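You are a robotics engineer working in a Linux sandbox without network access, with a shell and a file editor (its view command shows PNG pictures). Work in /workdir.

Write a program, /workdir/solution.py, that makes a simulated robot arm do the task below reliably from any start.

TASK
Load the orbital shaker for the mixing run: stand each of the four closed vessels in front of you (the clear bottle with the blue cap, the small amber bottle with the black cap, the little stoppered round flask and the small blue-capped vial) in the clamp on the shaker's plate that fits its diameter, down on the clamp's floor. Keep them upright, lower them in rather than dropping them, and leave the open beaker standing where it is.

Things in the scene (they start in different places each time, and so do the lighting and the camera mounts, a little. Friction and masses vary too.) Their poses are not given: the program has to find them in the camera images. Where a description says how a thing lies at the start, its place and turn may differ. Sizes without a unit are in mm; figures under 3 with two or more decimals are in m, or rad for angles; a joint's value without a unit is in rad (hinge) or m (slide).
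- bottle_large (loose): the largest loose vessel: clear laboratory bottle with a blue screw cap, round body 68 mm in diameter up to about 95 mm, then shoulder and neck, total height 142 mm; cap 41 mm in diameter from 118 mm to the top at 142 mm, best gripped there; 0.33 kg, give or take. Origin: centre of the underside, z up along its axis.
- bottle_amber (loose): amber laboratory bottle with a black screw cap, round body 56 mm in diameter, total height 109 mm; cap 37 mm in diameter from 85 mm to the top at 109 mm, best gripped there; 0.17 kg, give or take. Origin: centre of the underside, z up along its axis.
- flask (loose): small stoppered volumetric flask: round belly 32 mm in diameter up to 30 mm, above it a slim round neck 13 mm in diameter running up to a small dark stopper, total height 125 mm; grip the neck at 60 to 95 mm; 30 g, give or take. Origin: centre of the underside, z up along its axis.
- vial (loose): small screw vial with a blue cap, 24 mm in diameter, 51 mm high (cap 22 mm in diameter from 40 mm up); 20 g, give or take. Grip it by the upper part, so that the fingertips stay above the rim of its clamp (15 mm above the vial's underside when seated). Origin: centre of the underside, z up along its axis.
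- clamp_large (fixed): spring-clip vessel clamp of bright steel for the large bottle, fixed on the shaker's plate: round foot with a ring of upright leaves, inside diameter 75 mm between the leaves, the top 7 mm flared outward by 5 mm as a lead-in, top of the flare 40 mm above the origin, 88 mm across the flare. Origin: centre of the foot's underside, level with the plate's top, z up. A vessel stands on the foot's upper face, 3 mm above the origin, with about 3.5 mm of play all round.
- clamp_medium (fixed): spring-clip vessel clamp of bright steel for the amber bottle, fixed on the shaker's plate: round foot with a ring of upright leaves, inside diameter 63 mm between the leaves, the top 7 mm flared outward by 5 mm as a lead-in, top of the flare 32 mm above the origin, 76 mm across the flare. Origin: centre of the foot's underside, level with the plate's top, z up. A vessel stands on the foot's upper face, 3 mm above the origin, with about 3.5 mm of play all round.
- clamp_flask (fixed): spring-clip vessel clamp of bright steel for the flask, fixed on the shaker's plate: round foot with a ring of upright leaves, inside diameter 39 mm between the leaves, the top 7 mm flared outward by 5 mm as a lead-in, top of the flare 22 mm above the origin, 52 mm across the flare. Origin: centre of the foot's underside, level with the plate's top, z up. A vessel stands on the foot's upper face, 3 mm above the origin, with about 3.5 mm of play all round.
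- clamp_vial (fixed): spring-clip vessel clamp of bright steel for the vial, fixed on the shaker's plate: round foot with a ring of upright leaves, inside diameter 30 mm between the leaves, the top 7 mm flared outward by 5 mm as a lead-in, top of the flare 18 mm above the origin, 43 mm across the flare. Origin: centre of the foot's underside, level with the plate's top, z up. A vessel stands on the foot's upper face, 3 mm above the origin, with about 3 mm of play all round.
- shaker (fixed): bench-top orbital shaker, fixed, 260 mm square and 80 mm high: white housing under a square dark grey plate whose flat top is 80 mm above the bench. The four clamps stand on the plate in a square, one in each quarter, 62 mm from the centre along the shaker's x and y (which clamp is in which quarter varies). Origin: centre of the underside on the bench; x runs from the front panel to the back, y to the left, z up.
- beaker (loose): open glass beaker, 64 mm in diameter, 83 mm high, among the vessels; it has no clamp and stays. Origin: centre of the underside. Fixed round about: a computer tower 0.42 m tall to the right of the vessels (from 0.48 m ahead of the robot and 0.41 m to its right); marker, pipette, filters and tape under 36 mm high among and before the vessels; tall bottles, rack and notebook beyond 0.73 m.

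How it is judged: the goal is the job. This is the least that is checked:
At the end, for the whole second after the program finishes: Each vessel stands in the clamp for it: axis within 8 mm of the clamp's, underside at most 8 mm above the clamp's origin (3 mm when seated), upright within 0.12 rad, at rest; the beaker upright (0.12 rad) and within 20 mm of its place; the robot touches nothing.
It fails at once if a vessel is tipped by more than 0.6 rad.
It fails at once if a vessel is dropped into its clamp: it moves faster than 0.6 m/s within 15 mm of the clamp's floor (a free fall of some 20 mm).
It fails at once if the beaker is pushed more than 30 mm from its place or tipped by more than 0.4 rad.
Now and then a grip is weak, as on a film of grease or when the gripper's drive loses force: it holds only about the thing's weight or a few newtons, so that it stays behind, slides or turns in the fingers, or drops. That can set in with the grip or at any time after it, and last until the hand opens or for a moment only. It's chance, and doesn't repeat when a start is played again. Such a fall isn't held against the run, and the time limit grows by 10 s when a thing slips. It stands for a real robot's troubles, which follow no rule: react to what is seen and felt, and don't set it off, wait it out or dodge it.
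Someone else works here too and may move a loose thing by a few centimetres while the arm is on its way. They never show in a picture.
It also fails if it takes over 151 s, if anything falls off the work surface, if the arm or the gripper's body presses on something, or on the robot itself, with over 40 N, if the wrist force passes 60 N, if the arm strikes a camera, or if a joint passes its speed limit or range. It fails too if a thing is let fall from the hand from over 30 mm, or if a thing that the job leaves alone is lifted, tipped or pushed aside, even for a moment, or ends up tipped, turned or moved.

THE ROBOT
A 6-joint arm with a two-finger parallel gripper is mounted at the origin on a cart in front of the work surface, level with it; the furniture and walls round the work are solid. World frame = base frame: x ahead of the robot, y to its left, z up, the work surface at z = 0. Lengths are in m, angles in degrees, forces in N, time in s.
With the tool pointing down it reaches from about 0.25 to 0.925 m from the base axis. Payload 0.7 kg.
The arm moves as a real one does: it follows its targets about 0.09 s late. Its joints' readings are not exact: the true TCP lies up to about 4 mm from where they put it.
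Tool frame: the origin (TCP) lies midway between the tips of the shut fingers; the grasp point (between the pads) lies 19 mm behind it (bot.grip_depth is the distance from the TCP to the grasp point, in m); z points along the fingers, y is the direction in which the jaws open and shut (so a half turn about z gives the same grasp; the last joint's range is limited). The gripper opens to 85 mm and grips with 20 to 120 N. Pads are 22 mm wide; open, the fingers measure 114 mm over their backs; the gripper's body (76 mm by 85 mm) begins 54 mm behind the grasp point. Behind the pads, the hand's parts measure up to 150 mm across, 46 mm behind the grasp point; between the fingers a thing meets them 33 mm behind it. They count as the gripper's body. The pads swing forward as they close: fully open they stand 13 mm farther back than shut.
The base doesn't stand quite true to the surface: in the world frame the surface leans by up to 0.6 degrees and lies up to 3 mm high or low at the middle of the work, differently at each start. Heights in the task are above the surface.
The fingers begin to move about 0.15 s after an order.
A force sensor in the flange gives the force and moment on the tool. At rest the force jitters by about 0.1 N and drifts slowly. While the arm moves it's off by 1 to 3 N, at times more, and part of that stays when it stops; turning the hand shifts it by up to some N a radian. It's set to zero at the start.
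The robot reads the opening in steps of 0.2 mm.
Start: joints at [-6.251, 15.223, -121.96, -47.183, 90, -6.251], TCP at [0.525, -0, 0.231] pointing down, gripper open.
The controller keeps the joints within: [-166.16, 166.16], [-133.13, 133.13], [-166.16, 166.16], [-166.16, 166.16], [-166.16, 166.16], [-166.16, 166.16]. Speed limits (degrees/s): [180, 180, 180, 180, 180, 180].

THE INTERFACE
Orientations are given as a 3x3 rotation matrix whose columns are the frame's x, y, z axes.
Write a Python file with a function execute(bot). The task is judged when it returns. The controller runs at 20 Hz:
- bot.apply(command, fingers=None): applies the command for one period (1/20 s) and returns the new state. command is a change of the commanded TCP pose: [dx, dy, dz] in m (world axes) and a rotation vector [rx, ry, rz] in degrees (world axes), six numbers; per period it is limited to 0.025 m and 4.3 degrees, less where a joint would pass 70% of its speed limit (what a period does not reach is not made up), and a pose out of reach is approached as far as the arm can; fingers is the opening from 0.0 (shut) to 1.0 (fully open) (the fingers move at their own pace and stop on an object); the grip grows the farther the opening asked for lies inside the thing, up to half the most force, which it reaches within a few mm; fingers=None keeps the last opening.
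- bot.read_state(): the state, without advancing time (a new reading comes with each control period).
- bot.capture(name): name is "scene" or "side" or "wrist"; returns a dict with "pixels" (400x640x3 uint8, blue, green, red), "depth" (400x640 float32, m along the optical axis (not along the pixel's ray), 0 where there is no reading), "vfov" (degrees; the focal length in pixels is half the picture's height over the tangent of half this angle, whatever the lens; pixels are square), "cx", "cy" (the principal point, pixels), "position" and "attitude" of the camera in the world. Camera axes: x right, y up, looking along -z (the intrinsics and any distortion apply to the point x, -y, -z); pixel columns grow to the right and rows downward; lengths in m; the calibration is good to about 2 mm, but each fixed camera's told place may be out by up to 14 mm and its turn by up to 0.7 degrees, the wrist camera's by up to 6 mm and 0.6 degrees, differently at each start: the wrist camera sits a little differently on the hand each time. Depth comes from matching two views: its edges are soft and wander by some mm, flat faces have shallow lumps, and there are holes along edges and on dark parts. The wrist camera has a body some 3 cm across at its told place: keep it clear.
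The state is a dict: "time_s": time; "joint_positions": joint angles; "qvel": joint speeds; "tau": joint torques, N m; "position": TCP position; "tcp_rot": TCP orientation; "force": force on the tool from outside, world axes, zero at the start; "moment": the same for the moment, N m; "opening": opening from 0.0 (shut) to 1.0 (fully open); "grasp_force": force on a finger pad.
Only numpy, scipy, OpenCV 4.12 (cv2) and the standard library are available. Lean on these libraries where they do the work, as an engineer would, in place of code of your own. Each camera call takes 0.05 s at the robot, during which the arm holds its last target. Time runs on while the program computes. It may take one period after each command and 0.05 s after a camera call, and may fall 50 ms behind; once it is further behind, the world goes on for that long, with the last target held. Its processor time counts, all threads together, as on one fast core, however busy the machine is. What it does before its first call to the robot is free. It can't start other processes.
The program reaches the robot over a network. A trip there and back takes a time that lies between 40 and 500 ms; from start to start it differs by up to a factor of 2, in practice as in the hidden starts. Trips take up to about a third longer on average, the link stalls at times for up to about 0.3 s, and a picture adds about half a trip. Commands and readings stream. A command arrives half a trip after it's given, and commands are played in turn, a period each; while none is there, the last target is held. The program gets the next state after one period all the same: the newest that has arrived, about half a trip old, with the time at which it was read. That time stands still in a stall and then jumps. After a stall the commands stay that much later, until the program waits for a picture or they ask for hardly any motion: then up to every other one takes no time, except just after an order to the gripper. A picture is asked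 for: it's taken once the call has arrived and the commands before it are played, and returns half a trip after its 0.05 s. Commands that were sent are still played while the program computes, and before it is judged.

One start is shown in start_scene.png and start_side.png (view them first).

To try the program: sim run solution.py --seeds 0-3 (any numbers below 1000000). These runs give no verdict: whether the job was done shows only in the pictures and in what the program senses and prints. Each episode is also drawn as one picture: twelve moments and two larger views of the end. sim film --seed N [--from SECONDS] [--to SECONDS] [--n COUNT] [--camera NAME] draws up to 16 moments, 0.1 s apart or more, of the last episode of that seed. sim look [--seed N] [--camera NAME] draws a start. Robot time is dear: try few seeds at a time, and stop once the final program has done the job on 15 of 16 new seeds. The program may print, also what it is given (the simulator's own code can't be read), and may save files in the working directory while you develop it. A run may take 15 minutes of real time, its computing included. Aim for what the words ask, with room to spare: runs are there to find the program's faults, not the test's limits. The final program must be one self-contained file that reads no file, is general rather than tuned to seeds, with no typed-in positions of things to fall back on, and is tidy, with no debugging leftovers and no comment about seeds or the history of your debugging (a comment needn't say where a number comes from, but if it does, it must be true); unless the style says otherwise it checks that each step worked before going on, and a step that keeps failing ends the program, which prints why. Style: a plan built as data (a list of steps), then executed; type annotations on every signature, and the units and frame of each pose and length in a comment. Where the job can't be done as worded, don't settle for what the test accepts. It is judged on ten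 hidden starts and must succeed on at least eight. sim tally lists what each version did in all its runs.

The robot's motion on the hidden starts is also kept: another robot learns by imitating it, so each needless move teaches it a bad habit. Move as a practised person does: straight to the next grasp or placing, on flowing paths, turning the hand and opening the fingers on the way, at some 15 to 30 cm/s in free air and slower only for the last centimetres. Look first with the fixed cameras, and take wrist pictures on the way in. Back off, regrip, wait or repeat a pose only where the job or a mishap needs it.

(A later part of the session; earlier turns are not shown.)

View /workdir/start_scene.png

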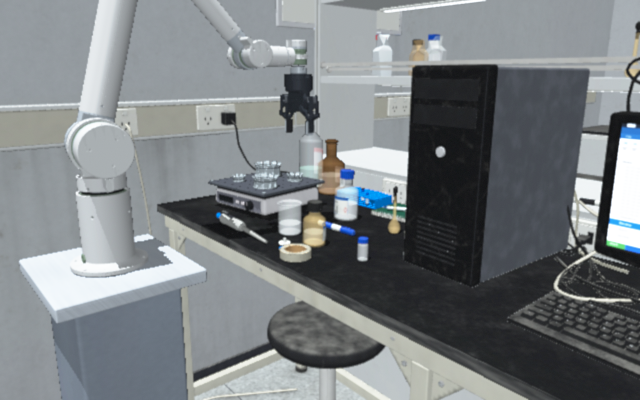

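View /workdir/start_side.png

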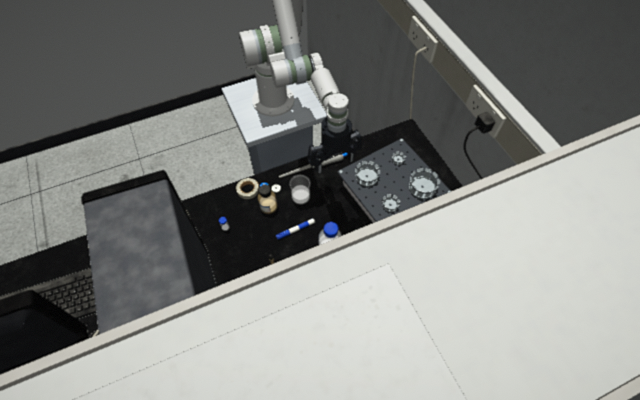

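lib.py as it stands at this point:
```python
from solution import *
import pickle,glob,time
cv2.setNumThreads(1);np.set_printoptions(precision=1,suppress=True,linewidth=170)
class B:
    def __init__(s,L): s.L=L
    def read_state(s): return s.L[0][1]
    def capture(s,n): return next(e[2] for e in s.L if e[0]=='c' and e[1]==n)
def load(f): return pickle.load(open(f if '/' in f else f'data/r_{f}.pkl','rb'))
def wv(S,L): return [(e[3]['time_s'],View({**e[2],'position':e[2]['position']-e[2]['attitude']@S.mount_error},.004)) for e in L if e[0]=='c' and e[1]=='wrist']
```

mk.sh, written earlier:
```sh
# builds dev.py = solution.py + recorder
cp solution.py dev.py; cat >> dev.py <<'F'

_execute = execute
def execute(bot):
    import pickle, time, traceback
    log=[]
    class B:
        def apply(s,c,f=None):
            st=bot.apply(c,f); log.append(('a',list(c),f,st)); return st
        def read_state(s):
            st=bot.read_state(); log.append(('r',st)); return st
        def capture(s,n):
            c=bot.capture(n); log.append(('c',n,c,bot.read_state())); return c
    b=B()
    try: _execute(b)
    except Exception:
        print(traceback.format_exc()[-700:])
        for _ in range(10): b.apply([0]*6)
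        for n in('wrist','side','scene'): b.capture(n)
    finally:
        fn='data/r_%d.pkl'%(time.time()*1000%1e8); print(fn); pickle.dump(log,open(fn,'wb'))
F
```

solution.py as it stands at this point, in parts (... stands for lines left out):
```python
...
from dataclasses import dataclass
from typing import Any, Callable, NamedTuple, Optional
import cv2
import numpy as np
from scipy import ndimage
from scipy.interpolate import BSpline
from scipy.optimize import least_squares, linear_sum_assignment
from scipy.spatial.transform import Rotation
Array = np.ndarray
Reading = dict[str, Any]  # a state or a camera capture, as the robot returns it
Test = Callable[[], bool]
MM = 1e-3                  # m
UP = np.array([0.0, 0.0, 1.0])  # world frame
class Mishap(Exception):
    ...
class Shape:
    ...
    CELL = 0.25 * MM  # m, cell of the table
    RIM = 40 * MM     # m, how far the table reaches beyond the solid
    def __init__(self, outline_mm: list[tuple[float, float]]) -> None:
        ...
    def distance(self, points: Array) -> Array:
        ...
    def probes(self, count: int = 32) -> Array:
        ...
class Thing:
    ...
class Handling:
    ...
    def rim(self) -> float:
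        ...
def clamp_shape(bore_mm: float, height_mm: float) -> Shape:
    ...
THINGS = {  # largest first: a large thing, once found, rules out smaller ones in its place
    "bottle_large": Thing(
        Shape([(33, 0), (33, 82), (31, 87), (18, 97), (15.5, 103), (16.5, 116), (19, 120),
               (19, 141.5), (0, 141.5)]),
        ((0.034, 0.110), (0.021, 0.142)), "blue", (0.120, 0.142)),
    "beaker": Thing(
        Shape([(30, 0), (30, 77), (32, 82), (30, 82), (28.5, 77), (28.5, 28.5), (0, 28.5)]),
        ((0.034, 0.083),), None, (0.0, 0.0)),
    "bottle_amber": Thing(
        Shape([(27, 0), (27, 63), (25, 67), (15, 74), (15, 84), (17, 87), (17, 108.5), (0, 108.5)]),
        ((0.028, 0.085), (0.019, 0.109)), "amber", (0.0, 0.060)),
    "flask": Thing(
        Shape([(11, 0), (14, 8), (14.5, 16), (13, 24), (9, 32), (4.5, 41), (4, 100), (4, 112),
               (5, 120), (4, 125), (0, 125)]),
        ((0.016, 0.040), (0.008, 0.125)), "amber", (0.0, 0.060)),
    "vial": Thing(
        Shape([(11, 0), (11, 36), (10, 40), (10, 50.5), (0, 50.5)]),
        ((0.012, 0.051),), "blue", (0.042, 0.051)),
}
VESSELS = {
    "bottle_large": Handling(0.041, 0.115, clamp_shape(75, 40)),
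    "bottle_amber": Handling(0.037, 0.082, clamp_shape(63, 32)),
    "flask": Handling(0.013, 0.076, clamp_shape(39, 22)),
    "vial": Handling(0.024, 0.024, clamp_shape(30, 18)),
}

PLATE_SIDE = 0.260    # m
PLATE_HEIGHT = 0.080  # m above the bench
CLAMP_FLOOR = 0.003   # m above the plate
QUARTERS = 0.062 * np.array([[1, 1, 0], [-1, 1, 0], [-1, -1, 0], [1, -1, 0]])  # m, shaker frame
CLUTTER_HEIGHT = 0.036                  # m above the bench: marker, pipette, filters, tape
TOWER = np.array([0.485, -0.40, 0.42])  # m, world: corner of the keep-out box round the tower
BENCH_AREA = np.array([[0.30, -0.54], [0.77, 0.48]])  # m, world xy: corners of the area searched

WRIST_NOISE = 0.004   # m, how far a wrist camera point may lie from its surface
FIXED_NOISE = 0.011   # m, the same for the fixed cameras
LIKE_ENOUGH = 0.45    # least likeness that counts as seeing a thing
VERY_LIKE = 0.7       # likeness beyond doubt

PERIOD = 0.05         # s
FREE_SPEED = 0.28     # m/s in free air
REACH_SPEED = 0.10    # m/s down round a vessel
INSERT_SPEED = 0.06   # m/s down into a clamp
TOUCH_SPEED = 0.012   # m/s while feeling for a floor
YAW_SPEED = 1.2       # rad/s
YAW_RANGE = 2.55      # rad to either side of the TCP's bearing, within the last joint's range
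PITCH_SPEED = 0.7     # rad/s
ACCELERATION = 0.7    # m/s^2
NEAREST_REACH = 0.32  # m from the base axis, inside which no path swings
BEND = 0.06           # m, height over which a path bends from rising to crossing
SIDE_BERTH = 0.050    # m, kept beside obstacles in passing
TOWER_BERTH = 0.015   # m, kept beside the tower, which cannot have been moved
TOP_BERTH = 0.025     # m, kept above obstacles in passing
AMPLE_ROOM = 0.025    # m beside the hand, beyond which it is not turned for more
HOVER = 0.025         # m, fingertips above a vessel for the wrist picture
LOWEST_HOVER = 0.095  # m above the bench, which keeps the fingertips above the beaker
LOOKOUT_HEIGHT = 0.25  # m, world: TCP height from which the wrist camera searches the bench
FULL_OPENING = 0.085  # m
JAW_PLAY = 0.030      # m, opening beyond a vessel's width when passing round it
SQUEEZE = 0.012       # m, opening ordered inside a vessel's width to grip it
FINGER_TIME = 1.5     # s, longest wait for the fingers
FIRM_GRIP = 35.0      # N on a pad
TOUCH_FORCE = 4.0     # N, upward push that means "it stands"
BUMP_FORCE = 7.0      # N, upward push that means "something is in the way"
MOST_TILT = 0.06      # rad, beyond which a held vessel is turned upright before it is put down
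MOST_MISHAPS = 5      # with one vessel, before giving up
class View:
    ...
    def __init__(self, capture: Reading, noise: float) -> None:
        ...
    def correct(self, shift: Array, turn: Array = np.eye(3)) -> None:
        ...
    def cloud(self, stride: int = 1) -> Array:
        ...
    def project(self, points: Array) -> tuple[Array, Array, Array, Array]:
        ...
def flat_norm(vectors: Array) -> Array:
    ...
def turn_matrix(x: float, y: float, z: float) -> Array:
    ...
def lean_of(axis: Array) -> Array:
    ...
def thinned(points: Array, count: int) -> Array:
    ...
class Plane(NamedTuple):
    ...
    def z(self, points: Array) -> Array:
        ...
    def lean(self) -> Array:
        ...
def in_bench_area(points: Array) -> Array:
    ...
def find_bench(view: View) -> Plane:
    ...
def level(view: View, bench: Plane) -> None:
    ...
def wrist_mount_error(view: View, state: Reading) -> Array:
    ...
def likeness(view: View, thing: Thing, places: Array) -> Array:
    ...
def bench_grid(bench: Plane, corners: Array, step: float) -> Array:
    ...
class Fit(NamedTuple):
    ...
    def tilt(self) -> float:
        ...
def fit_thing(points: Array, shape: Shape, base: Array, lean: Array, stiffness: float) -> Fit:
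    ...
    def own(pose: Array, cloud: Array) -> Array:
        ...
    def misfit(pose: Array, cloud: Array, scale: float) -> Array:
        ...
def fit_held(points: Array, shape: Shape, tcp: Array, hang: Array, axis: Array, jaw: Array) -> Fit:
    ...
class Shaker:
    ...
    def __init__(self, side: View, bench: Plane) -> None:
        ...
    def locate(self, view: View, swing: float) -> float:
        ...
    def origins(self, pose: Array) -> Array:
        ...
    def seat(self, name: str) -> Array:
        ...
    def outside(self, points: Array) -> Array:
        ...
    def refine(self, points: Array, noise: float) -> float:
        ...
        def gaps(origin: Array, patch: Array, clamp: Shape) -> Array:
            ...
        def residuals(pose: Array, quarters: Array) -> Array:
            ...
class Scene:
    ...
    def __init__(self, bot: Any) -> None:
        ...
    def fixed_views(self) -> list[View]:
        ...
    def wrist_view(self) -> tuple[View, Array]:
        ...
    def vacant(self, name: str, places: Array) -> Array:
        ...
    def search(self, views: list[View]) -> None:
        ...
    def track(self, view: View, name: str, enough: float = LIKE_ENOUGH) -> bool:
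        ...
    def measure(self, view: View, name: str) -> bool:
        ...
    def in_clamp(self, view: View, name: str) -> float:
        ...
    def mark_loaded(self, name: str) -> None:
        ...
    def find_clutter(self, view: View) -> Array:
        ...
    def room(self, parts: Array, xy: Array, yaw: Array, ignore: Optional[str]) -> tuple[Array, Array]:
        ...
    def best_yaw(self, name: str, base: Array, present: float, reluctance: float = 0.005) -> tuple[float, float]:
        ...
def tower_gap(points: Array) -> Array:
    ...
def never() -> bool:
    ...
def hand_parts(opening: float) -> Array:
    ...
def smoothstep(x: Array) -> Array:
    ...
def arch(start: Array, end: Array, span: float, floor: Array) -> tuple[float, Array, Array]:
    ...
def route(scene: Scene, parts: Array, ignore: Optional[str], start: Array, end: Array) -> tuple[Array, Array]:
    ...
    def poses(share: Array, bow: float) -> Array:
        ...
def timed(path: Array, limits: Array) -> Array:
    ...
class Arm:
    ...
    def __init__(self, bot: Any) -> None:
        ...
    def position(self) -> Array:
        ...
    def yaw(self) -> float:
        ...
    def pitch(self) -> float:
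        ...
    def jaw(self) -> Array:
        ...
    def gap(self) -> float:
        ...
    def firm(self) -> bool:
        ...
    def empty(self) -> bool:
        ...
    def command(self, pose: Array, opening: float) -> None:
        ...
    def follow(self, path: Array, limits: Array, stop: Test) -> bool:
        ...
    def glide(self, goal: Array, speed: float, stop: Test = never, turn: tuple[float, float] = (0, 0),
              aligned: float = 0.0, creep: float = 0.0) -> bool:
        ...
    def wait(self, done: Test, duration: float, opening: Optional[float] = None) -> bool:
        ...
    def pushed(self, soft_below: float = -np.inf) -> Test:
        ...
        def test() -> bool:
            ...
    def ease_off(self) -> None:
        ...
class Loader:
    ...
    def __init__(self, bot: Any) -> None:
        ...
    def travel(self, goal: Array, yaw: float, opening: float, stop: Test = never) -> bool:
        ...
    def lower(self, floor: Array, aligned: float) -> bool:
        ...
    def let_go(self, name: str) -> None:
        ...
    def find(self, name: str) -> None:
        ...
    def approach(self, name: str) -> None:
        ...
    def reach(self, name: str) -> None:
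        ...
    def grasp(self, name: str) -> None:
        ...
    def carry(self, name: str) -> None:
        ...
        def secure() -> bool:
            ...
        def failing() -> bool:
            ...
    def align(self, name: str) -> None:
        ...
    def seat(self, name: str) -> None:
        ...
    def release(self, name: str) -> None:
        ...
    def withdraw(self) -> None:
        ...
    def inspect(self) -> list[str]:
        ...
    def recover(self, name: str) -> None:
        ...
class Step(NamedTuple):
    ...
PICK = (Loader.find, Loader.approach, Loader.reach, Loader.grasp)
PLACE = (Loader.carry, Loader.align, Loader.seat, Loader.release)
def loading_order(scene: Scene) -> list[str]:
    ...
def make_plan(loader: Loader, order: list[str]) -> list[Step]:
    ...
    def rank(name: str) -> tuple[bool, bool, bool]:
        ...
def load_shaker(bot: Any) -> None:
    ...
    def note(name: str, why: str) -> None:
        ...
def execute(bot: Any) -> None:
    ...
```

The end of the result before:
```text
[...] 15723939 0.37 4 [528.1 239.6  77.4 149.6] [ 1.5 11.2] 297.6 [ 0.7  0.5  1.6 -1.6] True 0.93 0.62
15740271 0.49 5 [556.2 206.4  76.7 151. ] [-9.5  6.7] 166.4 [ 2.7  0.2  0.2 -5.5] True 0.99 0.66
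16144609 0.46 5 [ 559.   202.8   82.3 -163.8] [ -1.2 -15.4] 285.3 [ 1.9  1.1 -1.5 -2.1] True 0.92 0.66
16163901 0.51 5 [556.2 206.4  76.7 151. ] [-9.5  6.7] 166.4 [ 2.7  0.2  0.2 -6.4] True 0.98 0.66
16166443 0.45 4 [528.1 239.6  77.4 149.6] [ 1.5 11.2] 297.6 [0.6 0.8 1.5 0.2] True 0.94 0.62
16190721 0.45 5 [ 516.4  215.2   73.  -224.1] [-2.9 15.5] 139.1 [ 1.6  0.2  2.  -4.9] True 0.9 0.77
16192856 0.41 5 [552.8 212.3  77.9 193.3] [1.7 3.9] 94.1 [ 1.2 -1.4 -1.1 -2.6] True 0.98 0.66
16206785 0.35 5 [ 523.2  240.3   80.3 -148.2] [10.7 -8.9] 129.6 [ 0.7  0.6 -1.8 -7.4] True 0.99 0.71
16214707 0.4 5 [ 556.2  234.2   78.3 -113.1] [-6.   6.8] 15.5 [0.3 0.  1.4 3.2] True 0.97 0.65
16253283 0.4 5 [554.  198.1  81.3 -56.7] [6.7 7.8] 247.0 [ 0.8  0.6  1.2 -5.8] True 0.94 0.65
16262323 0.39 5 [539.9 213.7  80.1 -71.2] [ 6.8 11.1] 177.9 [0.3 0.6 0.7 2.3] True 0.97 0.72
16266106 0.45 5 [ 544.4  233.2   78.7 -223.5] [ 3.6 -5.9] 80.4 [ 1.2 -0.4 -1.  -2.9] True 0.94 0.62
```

```bash
cd /workdir; cat > t6.py <<'E'
from lib import *
L=load('16190721');S=Scene(B(L));print({k:v*1e3 for k,v in S.places.items()})
V=[wv(S,L)[0][1]]+S.fixed_views();G=bench_grid(S.bench,np.array([[.66,-.4],[.78,.4]]),.004).reshape(-1,3);G=G[S.vacant('flask',G)]
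for v in V:
  for lim in(.72,.74,.76,.78):
    g=G[G[:,0]<lim];m=likeness(v,THINGS['flask'],g);print(lim,round(m.max(),2),g[m.argmax()]*1e3)
L=load('16192856');S=Scene(B(L));w=wv(S,L)[3][1];p=S.shaker.pose.copy()
for d in([-.025,.015],[.015,0],[0,.012],[0,-.03]):
    S.shaker.pose=p+[*d,0,0];S.shaker.misfit[:]=0;a=S.shaker.refine(w.cloud(2),.004);e=(S.shaker.pose-p)*1e3;S.shaker.locate(w,.12);print(d,round(a,2),e,(S.shaker.pose-p)*1e3)
E
python3 t6.py
```

```text
{'bottle_large': array([ 632. , -256. ,   -1.8]), 'beaker': array([460. , -76. ,  -3.8]), 'bottle_amber': array([ 448. , -264. ,   -1.6]), 'flask': array([768. , 200. ,  -7.1]), 'vial': array([ 480. , -196. ,   -2.4])}
0.72 0.0 [ 660.  -384.    -0.4]
0.74 0.0 [ 660.  -384.    -0.4]
0.76 0.0 [ 660.  -384.    -0.4]
0.78 0.0 [ 660.  -384.    -0.4]
0.72 0.09 [660.  236.   -7.5]
0.74 0.09 [660.  236.   -7.5]
0.76 0.09 [660.  236.   -7.5]
0.78 0.09 [660.  236.   -7.5]
0.72 0.15 [716.    0.   -4.8]
0.74 0.15 [716.    0.   -4.8]
0.76 0.15 [716.    0.   -4.8]
0.78 0.74 [776. 188.  -7.]
[-0.025, 0.015] 0.83 [ 0.  -0.3 -1.  -3. ] [ 2.2 -2.3 -0.2 -3. ]
[0.015, 0] 0.97 [ 1.5 -1.4 -1.1 -3.1] [ 2.2 -2.3 -0.2 -3.1]
[0, 0.012] 0.97 [ 1.4 -1.1 -1.2 -4. ] [ 2.2 -2.3 -0.2 -4. ]
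[0, -0.03] 0.89 [ 1.3 -2.5 -1.  -9.9] [ 2.2 -2.3 -0.2 -9.9]
```

```bash
cd /workdir; sed -i 's/\[0.77, 0.48\]/[0.74, 0.48]/' solution.py; sed -i 's/^    import pickle, time, traceback/&; np.set_printoptions(suppress=True)/' mk.sh; cat > go.sh <<'E'
sh mk.sh; sim run dev.py --seeds $1 | grep -v -e drawn -e printed | sed 's/peaks (.*limit)//; s/  */ /g; s/bottle_//g'
E
sh go.sh 13-14; sh go.sh 18-25
```

```text
seed 13: ran (41.73 s, 0.52 s of it while the program computed)
 : {'wrist_N': 13.26, 'joint_speed': 0.34}; upsets: ['large was moved 32 mm at 3.0 s']
 {'large': [648, -136], 'eaker': [644, -240], 'amber': [424, -432], 'flask': [448, 40], 'vial': [428, -208]}
 1.8 flask [449. 41. -0.] [1. 1. 1.] 0 room 35 0 like 0.94 agree 0.95 held [ -0.3 -0.4 -75.7] [0. 0.] 1051 seat [ 0.3 -0.2 1.4] touch True [1. 0.6 0.1]
 10.0 vial [ 427. -206. -0.] [-1. 2. 0.] 0 room 36 0 like 0.94 touch False [-0.5 0.6 -3.1]
 13.5 s, vial: carry: the grip faded, so it was put back
 14.2 vial [ 426. -205. -0.] [-2. 1. 0.] 0 room 35 0 like 0.94 agree 0.97 held [ -0.4 -0.2 -24.4] [0. 0.] 1148 seat [ 1.1 -0.3 -0.4] touch True [0.8 0.9 0.1]
 24.7 amber [ 429. -425. -2.] [ 5. 7. -1.] -155 room 13 -155 like 0.74 agree 0.94 held [ 0. -0.8 -90.2] [-0.01 0.01] 3303 seat [-1.9 -0.8 -0.6] touch True [ 0.9 -0.1 0.9]
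 33.4 large [ 632. -164. -2.] [-16. -28. -1.] -50 room 157 -50 like 0.97 agree 0.91 held [ -0.1 0.4 -115.4] [-0. 0.] 4747 seat [ 0.3 -0.3 0. ] touch True [ 0.9 0.4 -0.2]
 {'large': [0.95, 0.9, 0.77], 'amber': [0.35, 0.58, 0.8], 'flask': [0.23, 0.02, 0.14], 'vial': [0.02, 0.89, 0.46]}
 All four vessels stand in their clamps.
 data/r_17038709.pkl
seed 14: ran (31.58 s, 0.53 s of it while the program computed)
 : {'wrist_N': 10.86, 'joint_speed': 0.29}
 {'large': [632, -304], 'eaker': [444, -320], 'amber': [664, -56], 'flask': [428, -132], 'vial': [508, -24]}
 1.9 flask [ 434. -131. -1.] [6. 1. 2.] 0 room 116 0 like 0.92 agree 0.93 held [ -0.3 0.2 -75.5] [-0. -0.] 1085 seat [ 1.8 -1.8 -1.2] touch True [1.3 0.4 0.5]
 10.4 large [ 631. -304. -0.] [-1. -0. 2.] -15 room 24 -15 like 0.97 agree 0.94 held [ -0.3 -0.9 -115. ] [-0. 0.] 4655 seat [ 0.2 0.4 -0.2] touch True [0.9 0.2 0.6]
 18.5 vial [508. -24. -1.] [ 0. -0. 2.] -15 room 36 -15 like 0.97 agree 0.98 held [ 0.5 0.1 -23. ] [-0. -0.] 1175 seat [ 0.5 -0.8 1.2] touch True [1.2 0.1 0.7]
 24.5 amber [666. -58. -1.] [ 2. -2. 1.] -15 room 107 -15 like 0.94 agree 0.95 held [ 0.2 0.6 -81.9] [-0.01 -0. ] 3730 seat [-1. 1. -0.3] touch True [0.9 0.1 0.8]
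 {'large': [0.53, 0.85, 0.63], 'amber': [0.95, 0.67, 0.63], 'flask': [0.51, 0.57, -0.0], 'vial': [0.95, 0.89, 0.35]}
 All four vessels stand in their clamps.
 data/r_17014829.pkl
2 run
seed 18: ran (35.32 s, 0.58 s of it while the program computed)
 : {'wrist_N': 12.94, 'joint_speed': 0.25}; upsets: ['large was moved 35 mm at 2.4 s']
 {'large': [400, -356], 'eaker': [444, -72], 'amber': [672, -20], 'flask': [488, -144], 'vial': [660, -192]}
 2.7 large [ 428. -333. -0.] [28. 23. -1.] 5 room 33 5 like 0.95 agree 0.94 held [ -0.4 0.3 -115.2] [ 0. -0.] 4731 seat [ 0.1 0.2 -0.2] touch True [ 0.7 0.3 -0.7]
 12.0 amber [677. -17. 2.] [ 5. 3. -0.] 5 room 38 5 like 0.94 agree 0.95 held [ 0.2 0.3 -82.3] [-0.01 -0. ] 3840 seat [0.7 0.2 0.4] touch True [ 1.1 0.6 -0.5]
 19.7 flask [ 489. -143. 1.] [ 1. 1. -0.] -25 room 26 -25 like 0.96 agree 0.96 held [ 0.5 0. -75.9] [-0.01 -0. ] 1042 seat [-0.9 -0.5 -0.3] touch True [ 1.3 0.3 -0.1]
 27.5 vial [ 661. -192. 2.] [ 1. -0. 0.] -25 room 80 -25 like 0.98 agree 0.97 held [ 0.4 0.1 -24. ] [-0. -0.] 1198 seat [ 1.8 -0.3 0.4] touch True [ 1.2 0.1 -0.1]
 {'large': [0.0, 0.6, 0.76], 'amber': [0.74, 0.91, 0.78], 'flask': [0.03, 0.37, 0.14], 'vial': [0.95, 0.95, 0.55]}
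 All four vessels stand in their clamps.
 data/r_17107829.pkl
seed 19: ran (33.53 s, 0.54 s of it while the program computed)
 : {'wrist_N': 12.56, 'joint_speed': 0.39}
 {'large': [628, -148], 'eaker': [464, -316], 'amber': [468, 8], 'flask': [488, -244], 'vial': [652, -208]}
 2.5 flask [ 491. -243. -2.] [3. 1. 1.] 55 room 32 55 like 0.78 agree 0.95 held [ -0.3 -0.8 -75.3] [-0.01 -0.01] 975 seat [-1.4 -0.1 -0.4] touch True [1. 0.3 0.6]
 11.0 large [ 631. -148. -1.] [ 3. -0. -0.] 55 room 200 55 like 0.87 agree 0.90 held [ 0.9 -0.8 -115.2] [-0.02 -0.01] 4685 seat [ 0.1 0.9 -0.2] touch True [1. 0.3 0.1]
 18.7 amber [467. 10. -1.] [-1. 2. 1.] 55 room 80 55 like 0.88 agree 0.91 held [ 0.4 -0.4 -82.4] [-0.01 -0. ] 3399 seat [-0.9 -0.3 0.8] touch True [0.9 0.1 0.2]
 25.8 vial [ 665. -220. -1.] [ 1. -0. 0.] 55 room 63 55 like 0.96 agree 0.97 held [ -0.4 -0.3 -23.5] [-0.01 -0. ] 1121 seat [ 0.9 -0.4 0.2] touch True [ 0.5 0. -0. ]
 {'large': [0.25, 0.87, 0.44], 'amber': [0.27, 0.75, 0.56], 'flask': [0.06, 0.31, 0.07], 'vial': [0.96, 0.21, 0.68]}
 All four vessels stand in their clamps.
 data/r_17113543.pkl
seed 20: ran (40.31 s, 0.56 s of it while the program computed)
 : {'wrist_N': 42.42, 'joint_speed': 0.34}; upsets: ['large was moved 26 mm at 10.2 s']
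 {'large': [636, -296], 'eaker': [476, -172], 'amber': [424, -348], 'flask': [616, -84], 'vial': [428, -52]}
 1.9 vial [429. -49. -0.] [1. 3. 1.] 0 room 30 0 like 0.92 agree 0.97 held [ 3.9 0. -23.2] [-0.07 0. ] 1185 seat [ 3.7 -1.8 -0.1] touch False [ 0.9 0.2 -2.2]
 11.0 large [ 615. -276. 1.] [-21. 20. 3.] 0 room 51 0 like 0.87 agree 0.93 held [ -0.4 -0.5 -115.9] [0.01 0. ] 4378 seat [-1.7 0.7 -1.8] touch True [0.9 0.2 0.5]
 19.6 flask [618. -86. 0.] [ 2. -2. 2.] 0 room 107 0 like 0.74 agree 0.95 held [ 0.6 0.1 -75.5] [0. 0.] 1096 seat [-0. -1.1 2. ] touch True [1. 0.3 0.4]
 27.2 amber [ 422. -344. 1.] [-2. 4. 1.] 0 room 34 0 like 0.93 touch True [ 1.6 -0.9 10.1]
 31.2 s, amber: carry: the grip faded, so it was put back
 31.7 amber [ 425. -344. 1.] [ 2. -1. -0.] 0 room 34 0 like 0.91 agree 0.97 held [ -0.1 0. -81.9] [0.01 0. ] 3458 seat [-0.4 0.4 -1.1] touch True [1. 0.1 0.4]
 {'large': [0.93, 0.88, 0.75], 'amber': [0.98, 0.76, 0.63], 'flask': [0.1, 0.86, -0.21], 'vial': [0.66, 0.94, 0.17]}
 All four vessels stand in their clamps.
 data/r_17117676.pkl
seed 21: stopped at 42.13 s: the program stopped with an error, or used up its computing time (42.13 s, 0.85 s of it while the program computed)
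 : {'wrist_N': 11.73, 'joint_speed': 0.31}
 Traceback (most recent call last):
 File "/workdir/dev.py", line 1119, in execute
 fn='data/r_%d.pkl'%(time.time()*1000%1e8); print(fn); pickle.dump(log,open(fn,'wb'))
 ~~~~~~~~~~~^^^^^^^^^^^^^^^^^^^
 OSError: [Errno 27] File too large
 {'large': [436, -68], 'eaker': [460, -348], 'flask': [608, -184], 'vial': [500, -20]}
 1.8 large [437. -68. 1.] [ 1. -0. -0.] 0 room 166 0 like 0.84 agree 0.91 held [ -0.7 -1.1 -115.6] [0.02 0.01] 4213 seat [ 2. -0.3 1.3] touch True [ 0.9 0.3 -0.1]
 9.8 flask [ 608. -184. 0.] [-0. 0. -1.] 0 room 143 0 like 0.90 agree 0.95 held [ -0. -0.6 -75.4] [0.01 0.01] 986 seat [-0.3 -0.3 -0.4] touch True [1. 0.1 0.2]
 16.8 vial [501. -20. 1.] [ 1. -4. 1.] 0 room 49 0 like 0.97 agree 0.89 held [ 0.5 -0.6 -23.5] [0.01 0.01] 1132 seat [0.8 0.4 0.8] touch True [1.3 0.4 0.2]
 27.0 s, amber: find: it is not standing anywhere on the bench
 30.0 s, amber: find: it is not standing anywhere on the bench
 33.0 s, amber: find: it is not standing anywhere on the bench
 36.0 s, amber: find: it is not standing anywhere on the bench
 39.0 s, amber: find: it is not standing anywhere on the bench
 Stopped: amber keeps failing: find: it is not standing anywhere on the bench
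 data/r_17119415.pkl
seed 22: ran (38.51 s, 0.57 s of it while the program computed)
 : {'wrist_N': 31.11, 'joint_speed': 0.32}
 {'large': [464, -48], 'eaker': [448, -324], 'amber': [636, -252], 'flask': [432, -248], 'vial': [660, -24]}
 1.8 large [462. -45. -3.] [-2. 3. 0.] 0 room 144 0 like 0.91 agree 0.94 held [ -0.1 0.4 -115.4] [ 0.01 -0. ] 4299 seat [ 3.3 -1. -0.1] touch True [ 1.2 0.2 -0. ]
 10.7 flask [ 429. -248. -2.] [-3. 0. 0.] -55 room 25 -55 like 0.95 agree 0.97 held [ -0.4 -0.2 -77.8] [0. 0.] 905 seat [-1.1 0.5 0.5] touch True [1.1 0.3 0.4]
 18.9 vial [656. -23. -3.] [-4. 1. 0.] -45 room 59 -45 like 0.98 agree 0.99 held [ -0.5 -0. -23.2] [0. 0.] 1075 seat [-0.5 -1.1 -0.1] touch True [0.8 0.5 0.3]
 25.7 amber [ 639. -249. -3.] [ 3. 3. -0.] -45 room 77 -45 like 0.94 touch True [0.9 0.3 9.7]
 29.9 s, amber: carry: the grip faded, so it was put back
 30.4 amber [ 641. -250. -3.] [ 2. -1. -0.] -45 room 76 -45 like 0.92 agree 0.95 held [ -1. 0.2 -82.3] [ 0.01 -0. ] 3139 seat [-1. 1.1 -0.4] touch True [1.2 0.1 0.4]
 {'large': [0.4, 0.89, 0.34], 'amber': [0.92, 0.92, 0.84], 'flask': [0.0, 0.58, -0.21], 'vial': [0.98, 0.96, 0.45]}
 All four vessels stand in their clamps.
 data/r_17176113.pkl
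seed 23: ran (34.47 s, 0.58 s of it while the program computed)
 : {'wrist_N': 32.17, 'joint_speed': 0.35}; upsets: ['large was moved 27 mm at 1.3 s']
 {'large': [612, -88], 'eaker': [584, 4], 'amber': [468, -156], 'flask': [456, -408], 'vial': [424, -92]}
 1.8 large [635. -71. 1.] [23. 17. 1.] 0 room 256 0 like 0.88 agree 0.91 held [ 0.4 -1.9 -115. ] [0. 0.01] 4842 seat [ 1.1 -0.5 0.5] touch True [1.1 0.3 0.4]
 10.7 vial [423. -89. 2.] [-1. 3. 0.] -80 room 15 -80 like 0.95 touch False [-0.4 0.3 -3.2]
 14.7 s, vial: carry: the grip faded, so it was put back
 15.4 vial [422. -88. 2.] [-1. 1. 0.] -80 room 17 -80 like 0.94 agree 0.97 held [ 0. -0.6 -24.4] [0. 0.01] 1167 seat [1.4 0.2 1.2] touch True [1.1 0.3 0.6]
 23.2 amber [ 468. -155. 2.] [ 0. -3. -0.] -50 room 114 -50 like 0.94 agree 0.96 held [ 0.4 -0.5 -81.8] [0. 0.01] 3753 seat [-1. -0. -0.3] touch True [1. 0. 0.1]
 31.4 flask [ 446. -412. 3.] [-10. -4. -1.] 15 room -5 25 31.4 s, flask: reach: there is no room for the hand round it
 32.1 flask [ 446. -412. 3.] [ 0. -0. -0.] 25 room -5 25 32.1 s, flask: reach: there is no room for the hand round it
 32.3 flask [ 446. -411. 3.] [0. 0. 0.] 25 room -5 25 32.3 s, flask: reach: there is no room for the hand round it
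 32.5 flask [ 446. -411. 3.] [-0. -0. 0.] 25 room -5 25 32.5 s, flask: reach: there is no room for the hand round it
 32.7 flask [ 446. -412. 3.] [ 0. -0. 0.] 25 room -5 25 32.7 s, flask: reach: there is no room for the hand round it
 32.9 flask [ 446. -411. 3.] [-0. 0. -0.] 25 room -5 25 Stopped: flask keeps failing: reach: there is no room for the hand round it
 data/r_17173271.pkl
seed 24: ran (38.52 s, 0.54 s of it while the program computed)
 : {'wrist_N': 18.28, 'joint_speed': 0.39}; upsets: ['large was moved 35 mm at 19.4 s']
 {'large': [684, 12], 'eaker': [620, -192], 'amber': [456, -188], 'flask': [424, -16], 'vial': [364, -384]}
 2.2 amber [ 458. -189. -1.] [ 2. -1. 1.] 0 room 102 0 like 0.87 agree 0.95 held [ -0.1 0.3 -82.2] [-0. -0.01] 3006 seat [ 3. -0.2 -1.5] touch True [ 0.9 0.1 -0.4]
 11.6 vial [ 367. -383. -3.] [3. 1. 2.] 0 room 25 0 like 0.95 agree 0.97 held [ -0.3 0.4 -23.8] [-0. -0.01] 1061 seat [-0.2 1.1 0.3] touch True [ 0.7 0.1 -0.1]
 20.1 large [661. -14. 1.] [-23. -26. -1.] 0 room 86 0 like 0.88 touch False [ 0.9 0.4 -1.9]
 23.7 s, large: carry: the grip faded, so it was put back
 24.3 large [661. -12. 1.] [0. 2. 0.] 0 room 85 0 like 0.90 agree 0.97 held [ 0.3 2.5 -115.7] [-0.01 -0.02] 4326 seat [-0.2 -0.7 0.4] touch True [ 1.2 0.1 -0.6]
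 31.1 flask [424. -14. 1.] [0. 2. 1.] 0 room 55 0 like 0.91 agree 0.94 held [ -0.2 0.5 -76.6] [-0.01 -0.01] 922 seat [-0.8 -0.5 0.1] touch True [ 1.3 0.2 -0.1]
 {'large': [0.19, 0.93, 0.72], 'amber': [0.32, 0.8, 0.64], 'flask': [0.96, 0.69, 0.08], 'vial': [0.95, 0.9, 0.64]}
 All four vessels stand in their clamps.
 data/r_17182688.pkl
seed 25: ran (35.8 s, 0.58 s of it while the program computed)
 : {'wrist_N': 12.03, 'joint_speed': 0.29}
 {'large': [444, -72], 'eaker': [648, -76], 'amber': [356, -360], 'flask': [636, -272], 'vial': [416, -276]}
 2.9 amber [ 359. -352. 2.] [3. 8. 3.] 0 room 49 0 like 0.89 agree 0.95 held [ -0.3 1.3 -82.6] [ 0. -0.01] 3547 seat [ 1.8 1.2 -1.7] touch True [ 0.9 0.6 -0.4]
 11.3 large [444. -74. 0.] [ 0. -2. 0.] 0 room 227 0 like 0.97 agree 0.90 held [ -0.3 0.5 -115.8] [-0. -0.] 4626 seat [ 0.8 -0.4 -0.2] touch True [ 1. 0. -0.6]
 19.5 flask [ 637. -263. -1.] [1. 9. 1.] 0 room 64 0 like 0.75 agree 0.95 held [ 0.1 0.7 -75.2] [ 0.01 -0.01] 1054 seat [-2.1 -0.1 1.1] touch True [ 1. 0.2 -0. ]
 27.6 vial [ 414. -276. 2.] [-2. -0. 3.] 0 room 26 -5 like 0.99 agree 0.98 held [ 0. 0.3 -23.5] [ 0.01 -0. ] 1122 seat [ 0.6 -0.9 0. ] touch True [ 0.8 0.5 -0.1]
 {'large': [0.35, 0.93, 0.68], 'amber': [0.31, 0.33, 0.67], 'flask': [0.06, 0.53, 0.08], 'vial': [0.96, 0.9, 0.63]}
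 All four vessels stand in their clamps.
 data/r_17175983.pkl
8 run
```

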